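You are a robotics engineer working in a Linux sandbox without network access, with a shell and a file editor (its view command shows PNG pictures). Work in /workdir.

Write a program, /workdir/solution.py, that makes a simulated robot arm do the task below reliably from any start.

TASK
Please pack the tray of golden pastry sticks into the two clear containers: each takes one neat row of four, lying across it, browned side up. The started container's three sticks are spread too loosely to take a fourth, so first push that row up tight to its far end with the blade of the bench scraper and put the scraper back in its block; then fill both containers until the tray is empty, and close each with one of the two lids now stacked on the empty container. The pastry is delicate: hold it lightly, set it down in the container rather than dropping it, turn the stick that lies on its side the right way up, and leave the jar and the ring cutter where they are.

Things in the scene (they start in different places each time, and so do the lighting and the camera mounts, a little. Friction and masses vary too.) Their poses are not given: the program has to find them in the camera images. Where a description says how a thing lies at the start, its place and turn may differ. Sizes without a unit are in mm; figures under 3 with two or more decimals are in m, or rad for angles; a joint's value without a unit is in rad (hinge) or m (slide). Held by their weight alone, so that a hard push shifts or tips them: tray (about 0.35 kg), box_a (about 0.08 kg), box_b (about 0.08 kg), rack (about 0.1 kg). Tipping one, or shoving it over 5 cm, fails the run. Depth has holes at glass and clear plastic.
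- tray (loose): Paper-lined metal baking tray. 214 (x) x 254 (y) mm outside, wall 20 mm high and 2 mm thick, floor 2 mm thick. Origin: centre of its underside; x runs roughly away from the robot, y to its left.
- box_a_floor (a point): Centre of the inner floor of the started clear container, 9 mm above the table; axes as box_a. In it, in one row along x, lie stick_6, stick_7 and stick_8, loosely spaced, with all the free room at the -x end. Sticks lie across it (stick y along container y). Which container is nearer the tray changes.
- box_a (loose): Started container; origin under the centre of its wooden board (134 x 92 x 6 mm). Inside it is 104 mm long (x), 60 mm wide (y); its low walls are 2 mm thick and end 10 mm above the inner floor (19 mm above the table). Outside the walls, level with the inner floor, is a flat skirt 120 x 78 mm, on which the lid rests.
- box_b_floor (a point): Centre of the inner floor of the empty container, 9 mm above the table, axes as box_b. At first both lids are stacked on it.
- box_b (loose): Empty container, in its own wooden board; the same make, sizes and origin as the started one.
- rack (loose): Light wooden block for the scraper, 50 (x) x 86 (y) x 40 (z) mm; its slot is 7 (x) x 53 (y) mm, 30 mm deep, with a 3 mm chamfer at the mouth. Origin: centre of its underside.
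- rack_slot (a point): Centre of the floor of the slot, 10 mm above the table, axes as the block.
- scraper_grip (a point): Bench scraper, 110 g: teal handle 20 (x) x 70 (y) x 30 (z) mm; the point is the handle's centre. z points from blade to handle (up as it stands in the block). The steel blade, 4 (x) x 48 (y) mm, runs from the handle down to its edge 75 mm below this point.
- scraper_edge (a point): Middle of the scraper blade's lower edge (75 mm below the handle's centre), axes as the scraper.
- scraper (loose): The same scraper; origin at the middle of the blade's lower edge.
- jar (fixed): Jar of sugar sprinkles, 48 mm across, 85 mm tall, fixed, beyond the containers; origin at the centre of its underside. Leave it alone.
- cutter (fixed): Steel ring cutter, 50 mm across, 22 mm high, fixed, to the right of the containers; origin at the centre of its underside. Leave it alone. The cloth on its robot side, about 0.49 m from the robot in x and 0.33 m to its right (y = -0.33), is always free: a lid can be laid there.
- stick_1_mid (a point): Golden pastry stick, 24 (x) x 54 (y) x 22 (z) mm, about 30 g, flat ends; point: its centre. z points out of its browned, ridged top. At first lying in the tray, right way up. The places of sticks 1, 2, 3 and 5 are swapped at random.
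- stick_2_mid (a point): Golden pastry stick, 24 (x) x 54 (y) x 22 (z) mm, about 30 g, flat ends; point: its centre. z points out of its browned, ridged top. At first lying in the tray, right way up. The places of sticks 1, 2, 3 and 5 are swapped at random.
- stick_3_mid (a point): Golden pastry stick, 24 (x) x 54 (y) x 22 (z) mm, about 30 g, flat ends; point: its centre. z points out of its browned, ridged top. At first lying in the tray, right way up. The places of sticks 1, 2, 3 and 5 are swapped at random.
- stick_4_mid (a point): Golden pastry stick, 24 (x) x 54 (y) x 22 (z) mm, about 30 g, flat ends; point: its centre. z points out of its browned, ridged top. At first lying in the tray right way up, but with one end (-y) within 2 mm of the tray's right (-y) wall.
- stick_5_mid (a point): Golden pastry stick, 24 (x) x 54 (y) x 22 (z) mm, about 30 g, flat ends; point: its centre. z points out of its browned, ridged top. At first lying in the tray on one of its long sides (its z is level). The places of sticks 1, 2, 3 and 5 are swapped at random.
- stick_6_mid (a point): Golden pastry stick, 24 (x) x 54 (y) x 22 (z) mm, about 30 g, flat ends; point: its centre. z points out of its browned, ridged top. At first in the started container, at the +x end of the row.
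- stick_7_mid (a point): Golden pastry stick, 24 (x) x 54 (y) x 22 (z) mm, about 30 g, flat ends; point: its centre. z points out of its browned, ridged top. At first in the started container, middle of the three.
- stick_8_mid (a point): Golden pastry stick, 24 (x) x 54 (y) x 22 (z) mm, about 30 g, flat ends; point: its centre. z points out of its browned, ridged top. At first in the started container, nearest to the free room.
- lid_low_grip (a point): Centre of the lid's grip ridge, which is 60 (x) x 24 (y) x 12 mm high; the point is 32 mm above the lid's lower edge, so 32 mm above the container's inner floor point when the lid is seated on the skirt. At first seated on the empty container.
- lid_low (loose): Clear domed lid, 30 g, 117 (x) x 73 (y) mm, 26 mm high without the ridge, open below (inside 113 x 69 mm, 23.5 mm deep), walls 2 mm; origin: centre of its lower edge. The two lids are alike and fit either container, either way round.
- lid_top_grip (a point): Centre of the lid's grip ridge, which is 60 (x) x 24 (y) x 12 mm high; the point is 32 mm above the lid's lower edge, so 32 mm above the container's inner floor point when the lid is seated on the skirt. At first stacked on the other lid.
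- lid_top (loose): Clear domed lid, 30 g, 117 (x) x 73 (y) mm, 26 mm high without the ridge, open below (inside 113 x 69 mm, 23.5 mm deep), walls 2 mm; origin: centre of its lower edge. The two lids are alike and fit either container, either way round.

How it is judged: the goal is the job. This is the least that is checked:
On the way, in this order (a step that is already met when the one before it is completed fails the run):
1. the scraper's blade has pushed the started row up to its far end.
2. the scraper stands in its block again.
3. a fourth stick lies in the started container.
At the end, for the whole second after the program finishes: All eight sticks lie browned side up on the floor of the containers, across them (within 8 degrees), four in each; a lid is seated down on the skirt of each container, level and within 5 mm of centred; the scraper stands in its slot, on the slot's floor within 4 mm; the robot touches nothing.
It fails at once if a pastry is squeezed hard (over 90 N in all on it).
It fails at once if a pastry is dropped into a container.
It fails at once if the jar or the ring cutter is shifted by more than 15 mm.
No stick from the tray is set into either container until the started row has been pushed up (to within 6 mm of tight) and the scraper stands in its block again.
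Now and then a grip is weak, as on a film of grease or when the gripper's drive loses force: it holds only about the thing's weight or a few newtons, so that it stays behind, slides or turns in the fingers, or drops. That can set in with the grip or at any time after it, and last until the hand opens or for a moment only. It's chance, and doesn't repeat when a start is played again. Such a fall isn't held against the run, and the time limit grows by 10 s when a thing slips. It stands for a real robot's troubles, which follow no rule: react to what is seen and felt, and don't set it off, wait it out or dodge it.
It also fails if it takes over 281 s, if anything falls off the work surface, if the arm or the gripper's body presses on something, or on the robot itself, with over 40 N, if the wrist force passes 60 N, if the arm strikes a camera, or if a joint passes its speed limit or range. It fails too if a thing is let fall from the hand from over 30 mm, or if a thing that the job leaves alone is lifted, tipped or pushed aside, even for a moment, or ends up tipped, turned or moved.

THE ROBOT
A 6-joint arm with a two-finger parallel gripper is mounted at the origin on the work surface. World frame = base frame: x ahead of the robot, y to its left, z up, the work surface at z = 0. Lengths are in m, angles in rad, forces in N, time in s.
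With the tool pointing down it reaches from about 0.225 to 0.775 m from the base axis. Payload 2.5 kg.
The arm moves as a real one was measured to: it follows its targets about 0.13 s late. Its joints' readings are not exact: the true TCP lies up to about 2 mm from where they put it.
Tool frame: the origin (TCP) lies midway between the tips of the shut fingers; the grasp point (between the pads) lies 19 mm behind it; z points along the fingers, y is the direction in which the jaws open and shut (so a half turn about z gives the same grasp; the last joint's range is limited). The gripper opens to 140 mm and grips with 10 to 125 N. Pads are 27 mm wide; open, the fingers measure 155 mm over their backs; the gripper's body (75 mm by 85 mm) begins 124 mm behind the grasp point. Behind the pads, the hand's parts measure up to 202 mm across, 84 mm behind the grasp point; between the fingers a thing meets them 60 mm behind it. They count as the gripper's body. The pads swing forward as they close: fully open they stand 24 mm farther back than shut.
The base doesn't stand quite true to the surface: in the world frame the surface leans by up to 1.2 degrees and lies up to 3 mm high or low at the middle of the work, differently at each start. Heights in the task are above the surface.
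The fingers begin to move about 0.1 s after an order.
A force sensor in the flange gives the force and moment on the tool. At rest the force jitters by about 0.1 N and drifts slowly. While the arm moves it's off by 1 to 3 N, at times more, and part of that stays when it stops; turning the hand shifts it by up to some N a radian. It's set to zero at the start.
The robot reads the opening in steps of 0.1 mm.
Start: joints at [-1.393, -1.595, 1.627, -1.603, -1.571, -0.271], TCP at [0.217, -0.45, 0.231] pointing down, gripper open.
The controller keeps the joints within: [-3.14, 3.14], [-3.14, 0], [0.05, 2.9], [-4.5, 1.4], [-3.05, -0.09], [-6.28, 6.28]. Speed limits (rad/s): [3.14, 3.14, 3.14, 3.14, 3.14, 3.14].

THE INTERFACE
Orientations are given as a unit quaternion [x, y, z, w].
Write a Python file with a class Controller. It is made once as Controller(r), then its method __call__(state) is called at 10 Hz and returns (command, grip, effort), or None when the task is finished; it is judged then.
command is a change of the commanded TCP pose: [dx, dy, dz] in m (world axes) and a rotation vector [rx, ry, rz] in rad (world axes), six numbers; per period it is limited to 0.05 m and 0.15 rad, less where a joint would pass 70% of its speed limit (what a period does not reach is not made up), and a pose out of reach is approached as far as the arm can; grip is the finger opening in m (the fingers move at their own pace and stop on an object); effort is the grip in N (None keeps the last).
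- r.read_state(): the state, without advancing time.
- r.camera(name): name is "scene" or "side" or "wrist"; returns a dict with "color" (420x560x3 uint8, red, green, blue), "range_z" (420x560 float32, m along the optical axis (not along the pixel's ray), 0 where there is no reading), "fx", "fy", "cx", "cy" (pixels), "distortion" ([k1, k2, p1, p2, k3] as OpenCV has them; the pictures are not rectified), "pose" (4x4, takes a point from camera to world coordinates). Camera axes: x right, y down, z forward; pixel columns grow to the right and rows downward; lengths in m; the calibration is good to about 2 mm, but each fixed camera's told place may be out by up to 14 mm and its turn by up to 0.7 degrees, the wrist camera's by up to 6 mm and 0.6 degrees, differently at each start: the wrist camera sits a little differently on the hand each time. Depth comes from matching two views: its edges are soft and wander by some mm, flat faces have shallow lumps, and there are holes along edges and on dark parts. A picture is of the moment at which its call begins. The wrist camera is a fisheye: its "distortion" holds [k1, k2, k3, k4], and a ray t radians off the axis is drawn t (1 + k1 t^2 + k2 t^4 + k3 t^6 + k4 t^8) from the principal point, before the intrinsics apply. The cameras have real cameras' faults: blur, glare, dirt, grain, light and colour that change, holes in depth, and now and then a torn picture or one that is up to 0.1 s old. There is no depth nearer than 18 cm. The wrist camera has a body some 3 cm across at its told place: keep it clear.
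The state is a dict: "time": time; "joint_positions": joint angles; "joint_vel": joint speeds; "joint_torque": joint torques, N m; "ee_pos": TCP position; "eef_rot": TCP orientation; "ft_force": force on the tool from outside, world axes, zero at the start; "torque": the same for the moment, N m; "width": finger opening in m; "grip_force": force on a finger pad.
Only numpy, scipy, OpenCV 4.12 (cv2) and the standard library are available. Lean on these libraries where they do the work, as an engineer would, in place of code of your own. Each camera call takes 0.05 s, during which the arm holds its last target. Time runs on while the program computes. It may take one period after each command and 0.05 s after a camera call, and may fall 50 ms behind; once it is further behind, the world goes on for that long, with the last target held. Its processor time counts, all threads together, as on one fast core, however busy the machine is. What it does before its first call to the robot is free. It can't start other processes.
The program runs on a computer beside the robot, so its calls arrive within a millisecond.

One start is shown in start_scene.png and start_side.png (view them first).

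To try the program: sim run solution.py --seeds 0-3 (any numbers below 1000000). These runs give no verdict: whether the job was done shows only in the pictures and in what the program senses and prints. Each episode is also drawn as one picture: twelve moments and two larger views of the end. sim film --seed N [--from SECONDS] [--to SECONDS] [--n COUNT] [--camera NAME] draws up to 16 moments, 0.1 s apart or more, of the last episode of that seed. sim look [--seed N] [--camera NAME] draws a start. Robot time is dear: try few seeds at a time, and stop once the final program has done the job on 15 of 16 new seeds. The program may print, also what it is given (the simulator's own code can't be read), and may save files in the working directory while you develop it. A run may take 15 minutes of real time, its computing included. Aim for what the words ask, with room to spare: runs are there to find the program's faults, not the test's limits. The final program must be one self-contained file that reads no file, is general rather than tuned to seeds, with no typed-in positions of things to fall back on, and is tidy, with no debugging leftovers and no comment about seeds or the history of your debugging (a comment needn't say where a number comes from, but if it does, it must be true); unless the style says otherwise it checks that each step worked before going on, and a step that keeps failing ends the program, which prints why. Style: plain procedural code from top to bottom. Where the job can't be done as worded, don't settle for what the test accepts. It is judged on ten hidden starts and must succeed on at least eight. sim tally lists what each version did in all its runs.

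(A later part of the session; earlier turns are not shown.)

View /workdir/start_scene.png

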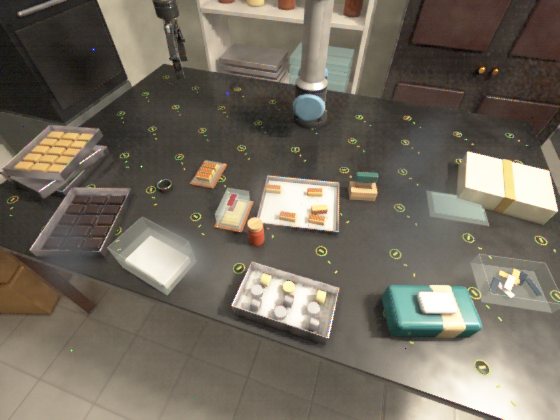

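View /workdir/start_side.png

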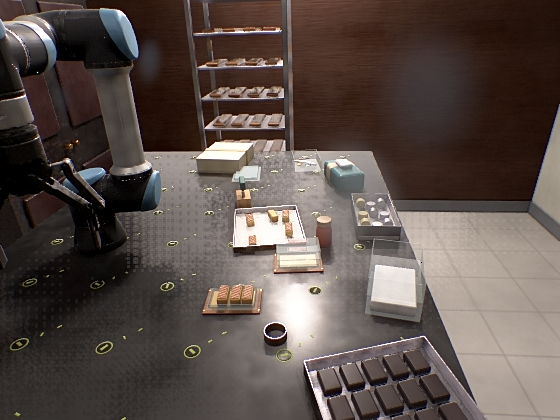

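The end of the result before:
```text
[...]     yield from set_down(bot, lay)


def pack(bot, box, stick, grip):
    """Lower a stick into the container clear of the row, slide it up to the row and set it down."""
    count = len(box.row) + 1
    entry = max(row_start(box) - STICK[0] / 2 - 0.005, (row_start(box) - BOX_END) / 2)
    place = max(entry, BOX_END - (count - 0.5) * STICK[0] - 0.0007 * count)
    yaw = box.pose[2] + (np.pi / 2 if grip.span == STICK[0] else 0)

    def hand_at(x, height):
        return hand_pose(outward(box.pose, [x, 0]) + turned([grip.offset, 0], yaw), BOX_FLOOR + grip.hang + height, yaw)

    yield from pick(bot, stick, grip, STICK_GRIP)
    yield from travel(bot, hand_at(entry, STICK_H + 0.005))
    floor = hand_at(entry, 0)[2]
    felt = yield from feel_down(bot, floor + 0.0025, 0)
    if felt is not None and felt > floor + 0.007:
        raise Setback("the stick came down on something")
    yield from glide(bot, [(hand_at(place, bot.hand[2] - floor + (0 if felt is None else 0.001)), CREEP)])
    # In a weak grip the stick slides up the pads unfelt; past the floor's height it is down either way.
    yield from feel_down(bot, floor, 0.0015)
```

```bash
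cd /workdir && awk 'length>120{print FILENAME":"FNR": "length}' solution.py; sed -n 1040,1085p solution.py; sim tally | tail -30
```

```text
solution.py:1065: 123
        yield from pick(bot, scraper, make_grip(square, length, thickness / 2, thickness, lean=None), SCRAPER_GRIP)
        yield from set_down(bot, hand_pose(spot, thickness / 2 + 0.002, wrapped(square[3] + swing)))
    raise Setback("the fallen scraper cannot be gripped")


def insert_scraper(bot):
    """Lower the blade into the slot, feeling for it to either side if it lands on the block."""
    if bot.grip.span == HANDLE[1]:
        yaw = alike(bot.rack[2], 0 if bot.grip.lean < 0 else np.pi)
    else:
        measure_held_scraper(bot, (yield from inspect_rack(bot)))
        yaw = jaws_along(bot.rack)
    for aside in (0, -0.004, 0.004, -0.008, 0.008):
        hand = blade_at(bot, outward(bot.rack, [aside, 0]), SLOT_FLOOR, yaw)
        yield from travel(bot, shifted(hand, RACK_H - SLOT_FLOOR + 0.006))
        felt = yield from feel_down(bot, hand[2], 0.003)
        if felt is None or felt < hand[2] + 0.018:
            return (yield from release(bot, 0.03))
    raise Setback("the blade does not find the slot")


def stow_scraper(bot):
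    """See to it that the scraper stands in its block."""
    for _ in range(3):
        if bot.held is not None and bot.grip.lean is None:
            yield from set_down(bot, hand_pose(free_spot(height_map(bot), bot.hand[:2], 0.11), HANDLE[0] / 2, bot.hand[3]))
        if bot.held is None:
            if (yield from scraper_stands(bot)):
                return
            yield from pick_up_scraper(bot)
        yield from insert_scraper(bot)
    raise Setback("the scraper does not stand in its block")


def push_row(bot, box):
    """Lower the blade into the free room and push the row up to the far end."""
    yaw = jaws_along(box.pose)

    def hand_at(x, height):
        return blade_at(bot, outward(box.pose, [x, 0]), BOX_FLOOR + height, yaw)

    entry, end = (row_start(box) - BOX_END) / 2, BOX_END - len(box.row) * STICK[0] - BLADE_THICKNESS / 2 + 0.001
    yield from travel(bot, hand_at(entry, STICK_H + 0.006))
    floor = hand_at(entry, 0)[2]
    felt = yield from feel_down(bot, floor, 0.002)
    if felt is not None and felt > floor + 0.005:
version 1, dev/probe.py: 1 runs, on seeds 0; peak wrist force 2 N, highest fall 0 mm, largest shift of a thing to be left alone 0 mm
version 2, dev/probe2.py: 4 runs, on seeds 3-6; peak wrist force 24 N, highest fall 0 mm, largest shift of a thing to be left alone 0 mm
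version 3, dev/_run.py: 1 runs, on seeds 3; peak wrist force 17 N, highest fall 6 mm, largest shift of a thing to be left alone 172 mm
version 4, dev/_run.py: 4 runs, on seeds 3-6; peak wrist force 18 N, highest fall 0 mm, largest shift of a thing to be left alone 0 mm
version 5, dev/_run.py: 4 runs, on seeds 10-13; peak wrist force 29 N, highest fall 62 mm, largest shift of a thing to be left alone 0 mm
version 6, dev/_run.py: 4 runs, on seeds 20-23; peak wrist force 31 N, highest fall 62 mm, largest shift of a thing to be left alone 4 mm
version 7, dev/_run.py: 4 runs, on seeds 0-2,7; peak wrist force 53 N, highest fall 0 mm, largest shift of a thing to be left alone 0 mm
version 8, dev/_run.py: 3 runs, on seeds 1,30-31; peak wrist force 19 N, highest fall 1 mm, largest shift of a thing to be left alone 0 mm
The program as it stands hasn't run.
```

```bash
cd /workdir && python3 - <<'E'
s=open('solution.py').read()
old="            yield from set_down(bot, hand_pose(free_spot(height_map(bot), bot.hand[:2], 0.11), HANDLE[0] / 2, bot.hand[3]))\n"
new="            spot = free_spot(height_map(bot), bot.hand[:2], 0.11)\n            yield from set_down(bot, hand_pose(spot, HANDLE[0] / 2, bot.hand[3]))\n"
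assert old in s
open('solution.py','w').write(s.replace(old,new))
E
python3 -m pyflakes solution.py; cat solution.py | sed -n 1,480p
```

```bash
cd /workdir && time sim run solution.py --seeds 100-103 2>&1 | tail -60
```

```text
"""Pack the pastry sticks into the two containers and close them.

Everything is measured with the wrist camera, which is first calibrated against the
cloth.  Positions are in the table frame (z = 0 on the surface), in metres and radians.
A hand pose is [x, y, z, yaw, tilt, roll]: the TCP, the heading of the hand's camera side,
and the hand's lean towards that side and sideways.  A thing's pose is [x, y, yaw]; `top`
is the height of its upper face, and `slope` that face's rise along the table's x and y.
Functions that move the arm are generators and yield one command per control period.
"""
from itertools import combinations, product
from types import SimpleNamespace

import cv2
import numpy as np
from numpy.linalg import inv, norm
from scipy.ndimage import gaussian_filter1d, uniform_filter1d
from scipy.optimize import least_squares
from scipy.spatial.transform import Rotation

cv2.setNumThreads(1)

# The things: (x, y) sizes and heights.
STICK, STICK_H = (0.024, 0.054), 0.022
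TRAY, TRAY_FLOOR, TRAY_RIM = (0.214, 0.254), 0.002, 0.020
BOARD, SKIRT, BOX_OUTSIDE = (0.134, 0.092), (0.120, 0.078), (0.108, 0.064)
BOX_END, BOX_FLOOR, BOX_RIM = 0.052, 0.009, 0.019
LID, LID_H, RIDGE, RIDGE_TOP = (0.117, 0.073), 0.026, (0.060, 0.024), 0.038
RACK, RACK_H, SLOT_FLOOR = (0.050, 0.086), 0.040, 0.010
HANDLE, HANDLE_H, SCRAPER_H, BLADE_THICKNESS = (0.020, 0.070), 0.030, 0.090, 0.004
ROW = 4                         # sticks to a container
LID_PARK = (0.49, -0.33)        # the task gives this piece of cloth as free

# How they look.
BROWN_PATCH = (0.020, 0.049)    # on a stick's top, crossed by slanting stripes
STRIPE_PITCH, STRIPE_SLANT, STRIPE_H = 0.0094, 0.65, 0.0008
STRIPED = 0.3                   # the least stripe score of a browned face
LABEL = (0.050, 0.018)          # the red patch on a lid's ridge
HANDLE_ROUNDING = 0.0015        # of the edges of the scraper's handle
FRINGE = 0.005                  # the wrist lens's chromatic aberration

# Moving and gripping.
PERIOD = 0.1
FAST, RISE, NEAR, CREEP, TOUCH = 0.35, 0.18, 0.06, 0.013, 0.005     # m/s
TURN = np.array([1.3, 0.9, 0.9])                                    # rad/s in yaw, tilt and roll
STICK_GRIP, LID_GRIP, SCRAPER_GRIP = 10, 15, 22                     # N
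CONTACT, BUMP = 2.5, 12.0                                           # N
GRIP_DEPTH = 0.009              # how far the fingers reach down a stick or a lid's ridge
HANDLE_DEPTH = 0.027            # and down the scraper's handle
GAP = 0.014                     # how much wider than a stick the fingers open
PAD_OFFSET = -0.002             # the pads are wider than a stick: they stand out away from the row
FLIP = np.pi / 4                # the hand's lean before and after a quarter turn
TRIES = 5

# Looking.
WORK_MIDDLE = np.array([0.52, 0.0])
SURVEY = [(0.5, -0.15, -90), (0.5, -0.15, 0), (0.5, -0.15, 90), (0.5, 0.28, 90), (0.48, 0.2, 0)]    # x, y, degrees
SURVEY_Z, LOOK_Z = 0.16, 0.07
ASKEW = 0.1                     # edges are measured more finely if they cross the pixel rows

# The height map.
CELL = 0.002
MAP_ORIGIN, MAP_SHAPE = np.array([0.14, -0.60]), (400, 640)
MAP_XY = MAP_ORIGIN + CELL * np.moveaxis(np.indices(MAP_SHAPE), 0, -1)
IN_REACH = (norm(MAP_XY, axis=-1) > 0.25) & (norm(MAP_XY, axis=-1) < 0.83)


class Setback(Exception):
    """A step went wrong and may be tried again."""


class GiveUp(Exception):
    """The job cannot go on."""


# ------------------------------------------------------------------ geometry

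def rigid(rotation, position):
    matrix = np.eye(4)
    matrix[:3, :3], matrix[:3, 3] = rotation.as_matrix(), position
    return matrix


def apply(matrix, points):
    points = np.asarray(points)
    return cv2.transform(points.reshape(-1, 1, 3), matrix[:3]).reshape(points.shape)


def hand_pose(xy, z, yaw, tilt=0.0, roll=0.0):
    return np.array([xy[0], xy[1], z, yaw, tilt, roll], float)


def hand_matrix(hand):
    return rigid(Rotation.from_euler("ZYX", hand[3:] + [0, 0, np.pi]), hand[:3])


def level(thing):
    return norm(thing.slope) < 0.07


def hand_on(thing, yaw, below, offset=0.0):
    """The hand pose square to a thing's upper face, the TCP `below` it and `offset` along the heading."""
    normal = np.r_[np.zeros(2) if level(thing) else -turned(thing.slope, -yaw), 1]
    normal /= norm(normal)
    hand = hand_pose(thing.pose, thing.top, yaw, np.arctan2(normal[0], normal[2]), -np.arcsin(normal[1]))
    hand[:3] = apply(hand_matrix(hand), [offset, 0.0, below])
    return hand


def tool_matrix(state):
    return rigid(Rotation.from_quat(state["eef_rot"]), state["ee_pos"])


def plane_frame(slope_x, slope_y, height):
    return rigid(Rotation.from_rotvec([slope_y, -slope_x, 0]), [0, 0, height])


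def turned(xy, yaw):
    c, s = np.cos(yaw), np.sin(yaw)
    return np.asarray(xy) @ np.array([[c, s], [-s, c]])


def outward(pose, xy):
    """Table coordinates of points given in a thing's own axes."""
    return turned(xy, pose[2]) + pose[:2]


def inward(pose, xy):
    """A thing's own coordinates of points given in the table's axes."""
    return turned(np.asarray(xy) - pose[:2], -pose[2])


def alike(yaw, near):
    """Of a heading and its half turns, the one closest to `near`."""
    return near + (yaw - near + np.pi / 2) % np.pi - np.pi / 2


def wrapped(angle):
    return (angle + np.pi) % (2 * np.pi) - np.pi


def with_z(xy, z):
    return np.concatenate([xy, np.broadcast_to(z, xy.shape[:-1])[..., None]], axis=-1)


def patch(half_x, half_y, step=0.001):
    """A grid of points that covers a centred rectangle."""
    return np.stack(np.meshgrid(np.arange(-half_x, half_x + step / 2, step),
                                np.arange(-half_y, half_y + step / 2, step), indexing="ij"), axis=-1)


def fit_plane(points, bands):
    """Slopes and height of the plane through most of the points, and which lie on it."""
    basis = np.c_[points[:, :2], np.ones(len(points))]
    error = points[:, 2] - np.median(points[:, 2])
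    for band in bands:
        on = np.abs(error) < band
        plane = np.linalg.lstsq(basis[on], points[on, 2], rcond=None)[0]
        error = points[:, 2] - basis @ plane
    return plane, on


def pad_retreat(width):
    """How far the finger tips stand behind the TCP at this opening."""
    return 0.1 * (1 - np.sqrt(1 - (width / 0.2 - 0.049) ** 2))


def reachable(hand):
    """Whether the arm has this pose well within its elbow and wrist ranges."""
    # Work back along the wrist's links to the span that upper arm and forearm must cover.
    pointing = hand_matrix(hand)[:3, 2]
    wrist = hand[:3] - 0.344 * pointing
    if norm(wrist[:2]) < 0.22:
        return False
    pan = np.arctan2(wrist[1], wrist[0]) - np.arcsin(0.134 / norm(wrist[:2]))
    sideways = np.array([-np.sin(pan), np.cos(pan), 0])
    link = np.cross(pointing, sideways)
    stretch = norm(wrist - 0.1 * link / norm(link) - 0.134 * sideways - [0, 0, 0.163])
    return 0.25 < stretch < 0.77 and norm(link) > 0.5


# ------------------------------------------------------------------ pictures

def middle_of_three(a, b, c):
    return np.maximum(np.minimum(a, b), np.minimum(np.maximum(a, b), c))


def lens_of(shot):
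    """The fisheye's constants and the ray of each pixel, at unit depth."""
    matrix = np.array([[shot["fx"], 0, shot["cx"]], [0, shot["fy"], shot["cy"]], [0, 0, 1]])
    distortion = np.asarray(shot["distortion"], float)
    pixels = np.moveaxis(np.indices(shot["range_z"].shape)[::-1], 0, -1).astype(float)
    rays = cv2.fisheye.undistortPoints(pixels.reshape(-1, 1, 2), matrix, distortion).reshape(pixels.shape)
    return SimpleNamespace(matrix=matrix, distortion=distortion, rays=with_z(rays, 1.0).astype(np.float32),
                           usable=norm(rays, axis=-1) < 1.5)


def snapshot(bot):
    """The median of three pictures, which drops torn ones and most of the grain."""
    shots = [bot.robot.camera("wrist") for _ in range(3)]
    if bot.lens is None:
        bot.lens = lens_of(shots[0])
    return SimpleNamespace(color=middle_of_three(*(s["color"] for s in shots)),
                           depth=middle_of_three(*(s["range_z"] for s in shots)),
                           told=np.array(shots[-1]["pose"]), tool=tool_matrix(bot.robot.read_state()))


def without_fringes(color):
    """The lens draws red a little larger than green, and blue a little smaller: undo that."""
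    rows, columns = color.shape[:2]
    middle = ((columns - 1) / 2, (rows - 1) / 2)
    return cv2.merge([cv2.warpAffine(np.float32(channel), cv2.getRotationMatrix2D(middle, 0, scale), (columns, rows))
                      for channel, scale in zip(cv2.split(color), (1 - FRINGE, 1, 1 + FRINGE))])


def make_view(bot, shot):
    """A snapshot as colours and table-frame points."""
    camera = inv(bot.table) @ shot.told @ bot.mount_fix
    in_camera = bot.lens.rays * (shot.depth * np.float32(bot.depth_scale))[..., None]
    in_tool = apply(inv(shot.tool) @ shot.told @ bot.mount_fix, in_camera)
    fingers = (in_tool[..., 2] < 0.008) & (np.abs(in_tool[..., 0]) < 0.025) & (shot.depth > 0)
    fingers = cv2.dilate(fingers.astype(np.uint8), np.ones((7, 7))) > 0
    return SimpleNamespace(lens=bot.lens, camera=camera, color=without_fringes(shot.color),
                           points=apply(camera, in_camera), hole=shot.depth == 0,
                           valid=(shot.depth > 0) & bot.lens.usable & ~fingers)


def sample(view, image, points):
    """The values of an image where it shows a 2-D array of table-frame points."""
    in_camera = apply(inv(view.camera), points)
    flat = (in_camera[..., :2] / np.maximum(in_camera[..., 2:], 0.01)).reshape(-1, 1, 2)
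    pixels = cv2.fisheye.distortPoints(flat, view.lens.matrix, view.lens.distortion)
    pixels = pixels.reshape(points.shape[:-1] + (2,)).astype(np.float32)
    return cv2.remap(np.asarray(image, np.float32), pixels, None, cv2.INTER_LINEAR)


def warmth(view):
    return view.color[..., 0] - view.color[..., 2]


def redness(view):
    return view.color[..., 0] - view.color[..., 1]


def blobs(mask, least):
    """The connected parts of a mask that have at least so many cells, as masks."""
    count, labels, stats, _ = cv2.connectedComponentsWithStats(mask.astype(np.uint8), connectivity=4)
    return [labels == i for i in range(1, count) if stats[i, cv2.CC_STAT_AREA] >= least]


def opened(mask, cells):
    return cv2.morphologyEx(mask.astype(np.uint8), cv2.MORPH_OPEN, np.ones((cells, cells))) > 0


def as_rectangle(xy, size):
    """The pose of the rectangle around some points, and how far its sides are from `size`."""
    centre, sides, angle = cv2.minAreaRect(np.float32(xy * 1000))
    sides, yaw = np.array(sides) / 1000, np.radians(angle)
    if (sides[0] > sides[1]) != (size[0] > size[1]):
        sides, yaw = sides[::-1], yaw + np.pi / 2
    return np.r_[np.array(centre) / 1000, alike(yaw, 0)], np.abs(sides - size).max()


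def fit_rectangle(view, image, pose, z, size, search=0.004):
    """Refine a level rectangle's pose on the edges of an image that is brighter inside it.

    Returns the pose and the share of the outline that agrees with it.
    """
    half, offsets = np.array(size) / 2, np.arange(-search, search + 1e-6, 0.00025)
    stations, normals = [], []
    for axis, sign in product((0, 1), (-1, 1)):
        normal, along = sign * np.eye(2)[axis], np.eye(2)[1 - axis]
        length = half[1 - axis] - 0.006
        for s in np.linspace(-length, length, max(3, int(length / 0.003))):
            stations.append(normal * half + s * along)
            normals.append(normal)
    stations, normals = np.array(stations), np.array(normals)
    tangents = turned(normals, np.pi / 2)
    probes = (stations[:, None, None] + np.linspace(-0.003, 0.003, 7)[:, None, None] * tangents[:, None, None]
              + offsets[:, None] * normals[:, None, None])
    # The unknowns are x, y, yaw and growth; damping holds still what missing edges leave open.
    model = np.c_[normals, -(stations * tangents).sum(axis=1), np.ones(len(normals))]
    damping = np.diag([0.2, 0.2, 2e-5, 1])
    pose = np.array(pose, float)
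    for _ in range(3):
        values = sample(view, image, with_z(outward(pose, probes.reshape(-1, len(offsets), 2)), z))
        fall = -gaussian_filter1d(values.reshape(probes.shape[:3]).mean(axis=1), 3, axis=1, order=1, mode="nearest")
        edge, strength = offsets[fall.argmax(axis=1)], fall.max(axis=1)
        sharp = strength > max(0.25 * np.percentile(strength, 75), 1e-6)
        weight = sharp * 1.0
        for scale in (0.002, 0.001, 0.0007, 0.0005, 0.0005):
            shift = np.linalg.solve((model.T * weight) @ model + damping, (model.T * weight) @ edge)
            error = edge - model @ shift
            weight = sharp / (1 + (error / scale) ** 2) ** 2
        pose = np.r_[outward(pose, shift[:2]), pose[2] + shift[2]]
    return pose, np.mean(sharp & (np.abs(error) < 0.001))


def inside(xy, size, grow=0.0):
    """1 within a centred rectangle and 0 outside it, with an edge one map cell wide."""
    depth = np.minimum(size[0] / 2 - np.abs(xy[..., 0]), size[1] / 2 - np.abs(xy[..., 1]))
    return np.clip((depth + grow) / CELL + 0.5, 0, 1)


def turned_kernels(size, layers, degrees, step=CELL):
    """A rectangle's kernel, a sum of (weight, growth) layers, for each of several headings."""
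    radius = step * np.ceil((norm(size) / 2 + 0.012) / step)
    grid = patch(radius, radius, step)
    return [(yaw, np.float32(sum(weight * inside(turned(grid, -yaw), size, grow) for weight, grow in layers)))
            for yaw in np.radians(degrees)]


FACE_GRID = patch(0.007, 0.019)
STICK_KERNELS = turned_kernels(STICK, [(1.4, 0), (-0.4, 0.004)], np.arange(-90, 90, 4))
RIM_KERNELS = turned_kernels(TRAY, [(1, 0.003), (-1, -0.005)], np.arange(-90, 90, 3), 2 * CELL)
BOARD_KERNELS = turned_kernels(BOARD, [(4, 0.001), (-3, 0.009)], np.arange(-90, 90, 5), 2 * CELL)


def best_match(image, xy, kernels):
    """The best score of any of the kernels on a map whose cells lie at `xy`, and its pose."""
    best = -np.inf, None
    for yaw, kernel in kernels:
        score = cv2.filter2D(np.float32(image), -1, kernel, borderType=cv2.BORDER_CONSTANT)
        cell = np.unravel_index(score.argmax(), score.shape)
        if score[cell] > best[0]:
            best = score[cell], np.r_[xy[cell], yaw]
    return best


# ------------------------------------------------------------------ the height map

def cells_of(xy):
    index = np.rint((np.asarray(xy) - MAP_ORIGIN) / CELL).astype(int)
    return np.clip(index[..., 0], 0, MAP_SHAPE[0] - 1), np.clip(index[..., 1], 0, MAP_SHAPE[1] - 1)


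def heights_seen(view):
    """The highest point that a view shows in each map cell, -1 where it shows none."""
    points = view.points[view.valid & (view.points[..., 2] < 0.15)]
    heights = np.full(MAP_SHAPE, -1, np.float32)
    np.maximum.at(heights, cells_of(points[:, :2]), points[:, 2])
    return np.where(heights > -1, heights, cv2.dilate(heights, np.ones((3, 3))))


def footprint(pose, size, grow=0.0):
    corners = outward(pose, (np.array(size) / 2 + grow) * [(1, 1), (1, -1), (-1, -1), (-1, 1)])
    polygon = np.int32(np.rint((corners - MAP_ORIGIN)[:, ::-1] / CELL * 16))
    return cv2.fillConvexPoly(np.zeros(MAP_SHAPE, np.uint8), polygon, 1, shift=4) > 0


def height_map(bot, without=None, sticks=True):
    """The heights of all that is on the table, as last seen."""
    blocks = [(bot.rack, RACK, RACK_H)]
    for box in bot.boxes:
        blocks += [(box.pose, BOARD, BOX_FLOOR), (box.pose, BOX_OUTSIDE, BOX_RIM)]
    for lid in bot.lids:
        if lid is not bot.held:
            blocks += [(lid.pose, LID, lid.top - RIDGE_TOP + LID_H), (lid.pose, RIDGE, lid.top)]
    things = [bot.scraper] + (bot.loose + [s for box in bot.boxes for s in box.row] if sticks else [])
    blocks += [(t.pose, t.size, t.top) for t in things if t is not without and t is not bot.held]
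    heights = bot.fixed.copy()
    heights[footprint(bot.tray, TRAY, 0.001)] = TRAY_RIM
    heights[footprint(bot.tray, TRAY, -0.004)] = TRAY_FLOOR
    for pose, size, top in blocks:
        np.maximum(heights, top, out=heights, where=footprint(pose, size))
    return heights


def hand_points(width):
    """Points on the hand, in tool axes, that can meet things below it."""
    inner, back = width / 2, pad_retreat(width)
    # Slices through pads, fingers, knuckles and body: (behind the TCP, half width, from y, to y).
    slices = [(s, 0.0135, inner, inner + 0.008) for s in np.arange(0, 0.036, 0.003) + back]
    slices += [(s, 0.016, inner, inner + 0.022) for s in np.arange(0.036, 0.066, 0.006) + back]
    slices += [(s, 0.022, 0, min(inner + 0.06, 0.103)) for s in np.arange(0.07, 0.14, 0.01)]
    slices += [(s, 0.045, 0, 0.065) for s in np.arange(0.14, 0.36, 0.02)]
    points = [(x, side * y, -behind) for behind, half, near, far in slices for side in (-1, 1)
              for x in np.linspace(-half, half, 9) for y in np.linspace(near, far, 6)]
    camera = product((0.06, 0.083, 0.106), (0.0, 0.025, 0.05), (-0.2, -0.222, -0.245))
    return np.array(points + list(camera))


def clearance(heights, hand, width):
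    """How far the hand could sink from this pose before it met something."""
    points = apply(hand_matrix(hand), hand_points(width))
    return (points[:, 2] - heights[cells_of(points[:, :2])]).min()


def can_grip(maps, hand, span):
    """Whether the open hand fits in at this pose, and can close without pinching a wall."""
    everything, walls = maps
    return (reachable(hand) and clearance(everything, hand, span + GAP) > 0.001
            and min(clearance(walls, hand, span + gap) for gap in (0, GAP + 0.002)) > 0.001)


def grip_maps(bot, thing):
    """The heights around a thing: of everything, and of everything but the sticks."""
    return height_map(bot, without=thing), height_map(bot, without=thing, sticks=False)


def free_spot(heights, near, radius, within=IN_REACH):
    """The place closest to `near` with a clear circle around it, or else the roomiest."""
    room = cv2.distanceTransform(np.uint8(heights < 0.005), cv2.DIST_L2, 5) * CELL * within
    cost = norm(MAP_XY - near, axis=-1) + 100 * np.maximum(radius - room, 0)
    return MAP_XY[np.unravel_index(cost.argmin(), MAP_SHAPE)]


# ------------------------------------------------------------------ finding the things

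def measure_box(view, pose):
    """An open container's pose, from the hole that its clear skirt leaves in the depth picture."""
    pose, _ = fit_rectangle(view, view.hole, pose, BOX_FLOOR, SKIRT, 0.015)
    return fit_rectangle(view, view.hole, pose, BOX_FLOOR, SKIRT)


def find_lids(view):
    """The lids, by their labels: islands of depth in the hole that the clear plastic leaves."""
    lids = []
    for blob in blobs(opened(~view.hole, 3), 200):
        if blob.sum() > 4000 or not view.valid[blob].all():
            continue
        points = view.points[blob]
        plane, _ = fit_plane(points, (0.02, 0.004, 0.003))
        top = plane @ np.r_[points[:, :2].mean(axis=0), 1]
        rays = points - view.camera[:3, 3]
        xy = view.camera[:2, 3] + rays[:, :2] * (top - view.camera[2, 3]) / rays[:, 2:]
        pose, misfit = as_rectangle(xy, LABEL)
        if misfit < 0.008 and 0.03 < top < 0.09 and redness(view)[blob].mean() > 15:
            pose, _ = fit_rectangle(view, ~view.hole, pose, top, LABEL)
            lids.append(SimpleNamespace(pose=pose, size=LID, top=top, slope=plane[:2]))
    return lids


def teal(view):
    green = view.color[..., 1]
    return ~view.hole & (redness(view) < -0.09 * green) & (warmth(view) < -0.05 * green)


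def find_scraper(view, within):
    """The scraper, standing or lying in some part of the map, by its teal handle."""
    mask = teal(view) & view.valid & (view.points[..., 2] > 0.012) & within[cells_of(view.points[..., :2])]
    for blob in sorted(blobs(opened(mask, 3), 200), key=np.sum, reverse=True):
        points = view.points[blob]
        top = np.percentile(points[:, 2], 70)
        pose, misfit = as_rectangle(points[points[:, 2] > top - 0.012, :2], HANDLE)
        if misfit < 0.03:
            if top > SCRAPER_H:
                pose, _ = fit_rectangle(view, -redness(view), pose, top - 0.002, HANDLE)
            return SimpleNamespace(pose=pose, size=HANDLE, top=top, points=points)
    return None


def measure_held_scraper(bot, view):
    """Update the grip from the top of the handle, in case it has slid or turned in the fingers."""
    points = apply(inv(hand_matrix(bot.hand)), view.points[teal(view)])
    points = points[(np.abs(points) < [0.06, 0.006, 0.04]).all(axis=1)]
    if len(points) < 150:
        return
    plane, _ = fit_plane(points[points[:, 0] < np.percentile(points[:, 0], 98) - 0.005], (0.01, 0.003, 0.002))
    lean = -np.arctan(plane[0])
    along, down = turned(points[:, ::2], lean).T
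    top = plane[2] * np.cos(lean)
    front = np.percentile(along[np.abs(down - top) < 0.002], 98) + HANDLE_ROUNDING
    bot.grip.lean, bot.grip.ahead, bot.grip.hang = lean, front - HANDLE[1] / 2, top + SCRAPER_H


def measure_fallen_scraper(bot, view):
    """Add to a dropped scraper the slope of its handle's upper face, and the side that its blade is on."""
    scraper, known = bot.scraper, height_map(bot, without=bot.scraper)

    def blade_evidence(side):
        xy = outward(scraper.pose, patch(0.015, 0.018) + [side * 0.04, 0])
        heights = sample(view, np.where(view.hole, 1, view.points[..., 2]), with_z(xy, scraper.top / 2))
        return np.mean(heights > known[cells_of(xy)] + 0.003)

    if blade_evidence(1) > blade_evidence(-1):
        scraper.pose[2] = wrapped(scraper.pose[2] + np.pi)
    scraper.on_edge = scraper.top > SCRAPER_H - 0.015
    size = HANDLE if scraper.on_edge else (HANDLE_H, HANDLE[1])
    scraper.pose, _ = fit_rectangle(view, -redness(view), scraper.pose, scraper.top - 0.002, size)
    local = inward(scraper.pose, scraper.points[:, :2])
```

```text
seed 100: ran (171.37 s, 5.82 s of it while the program computed)
  peaks (forces smoothed over 0.04 s; joint_speed as a share of its limit): {'wrist_N': 17.83, 'joint_speed': 0.46}
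  printed:
    Both containers are packed and closed after 170 s.
seed 101: ran (161.57 s, 4.22 s of it while the program computed)
  peaks (forces smoothed over 0.04 s; joint_speed as a share of its limit): {'wrist_N': 17.02, 'joint_speed': 0.46}
  printed:
    Both containers are packed and closed after 160 s.
seed 102: ran (171.19 s, 5.34 s of it while the program computed)
  peaks (forces smoothed over 0.04 s; joint_speed as a share of its limit): {'wrist_N': 17.4, 'joint_speed': 0.57}
  printed:
    71 s, taking the second lid off: it slipped out of the fingers
    Both containers are packed and closed after 170 s.
seed 103: ran (172.2 s, 5.85 s of it while the program computed)
  peaks (forces smoothed over 0.04 s; joint_speed as a share of its limit): {'wrist_N': 21.98, 'joint_speed': 0.42}
  printed:
    Both containers are packed and closed after 171 s.
seed 100 drawn, picture: /workdir/pics/film_29_100.png
seed 101 drawn, picture: /workdir/pics/film_29_101.png
seed 102 drawn, picture: /workdir/pics/film_29_102.png
seed 103 drawn, picture: /workdir/pics/film_29_103.png
4 run

real	5m46.990s
user	0m0.053s
sys	0m0.006s
```

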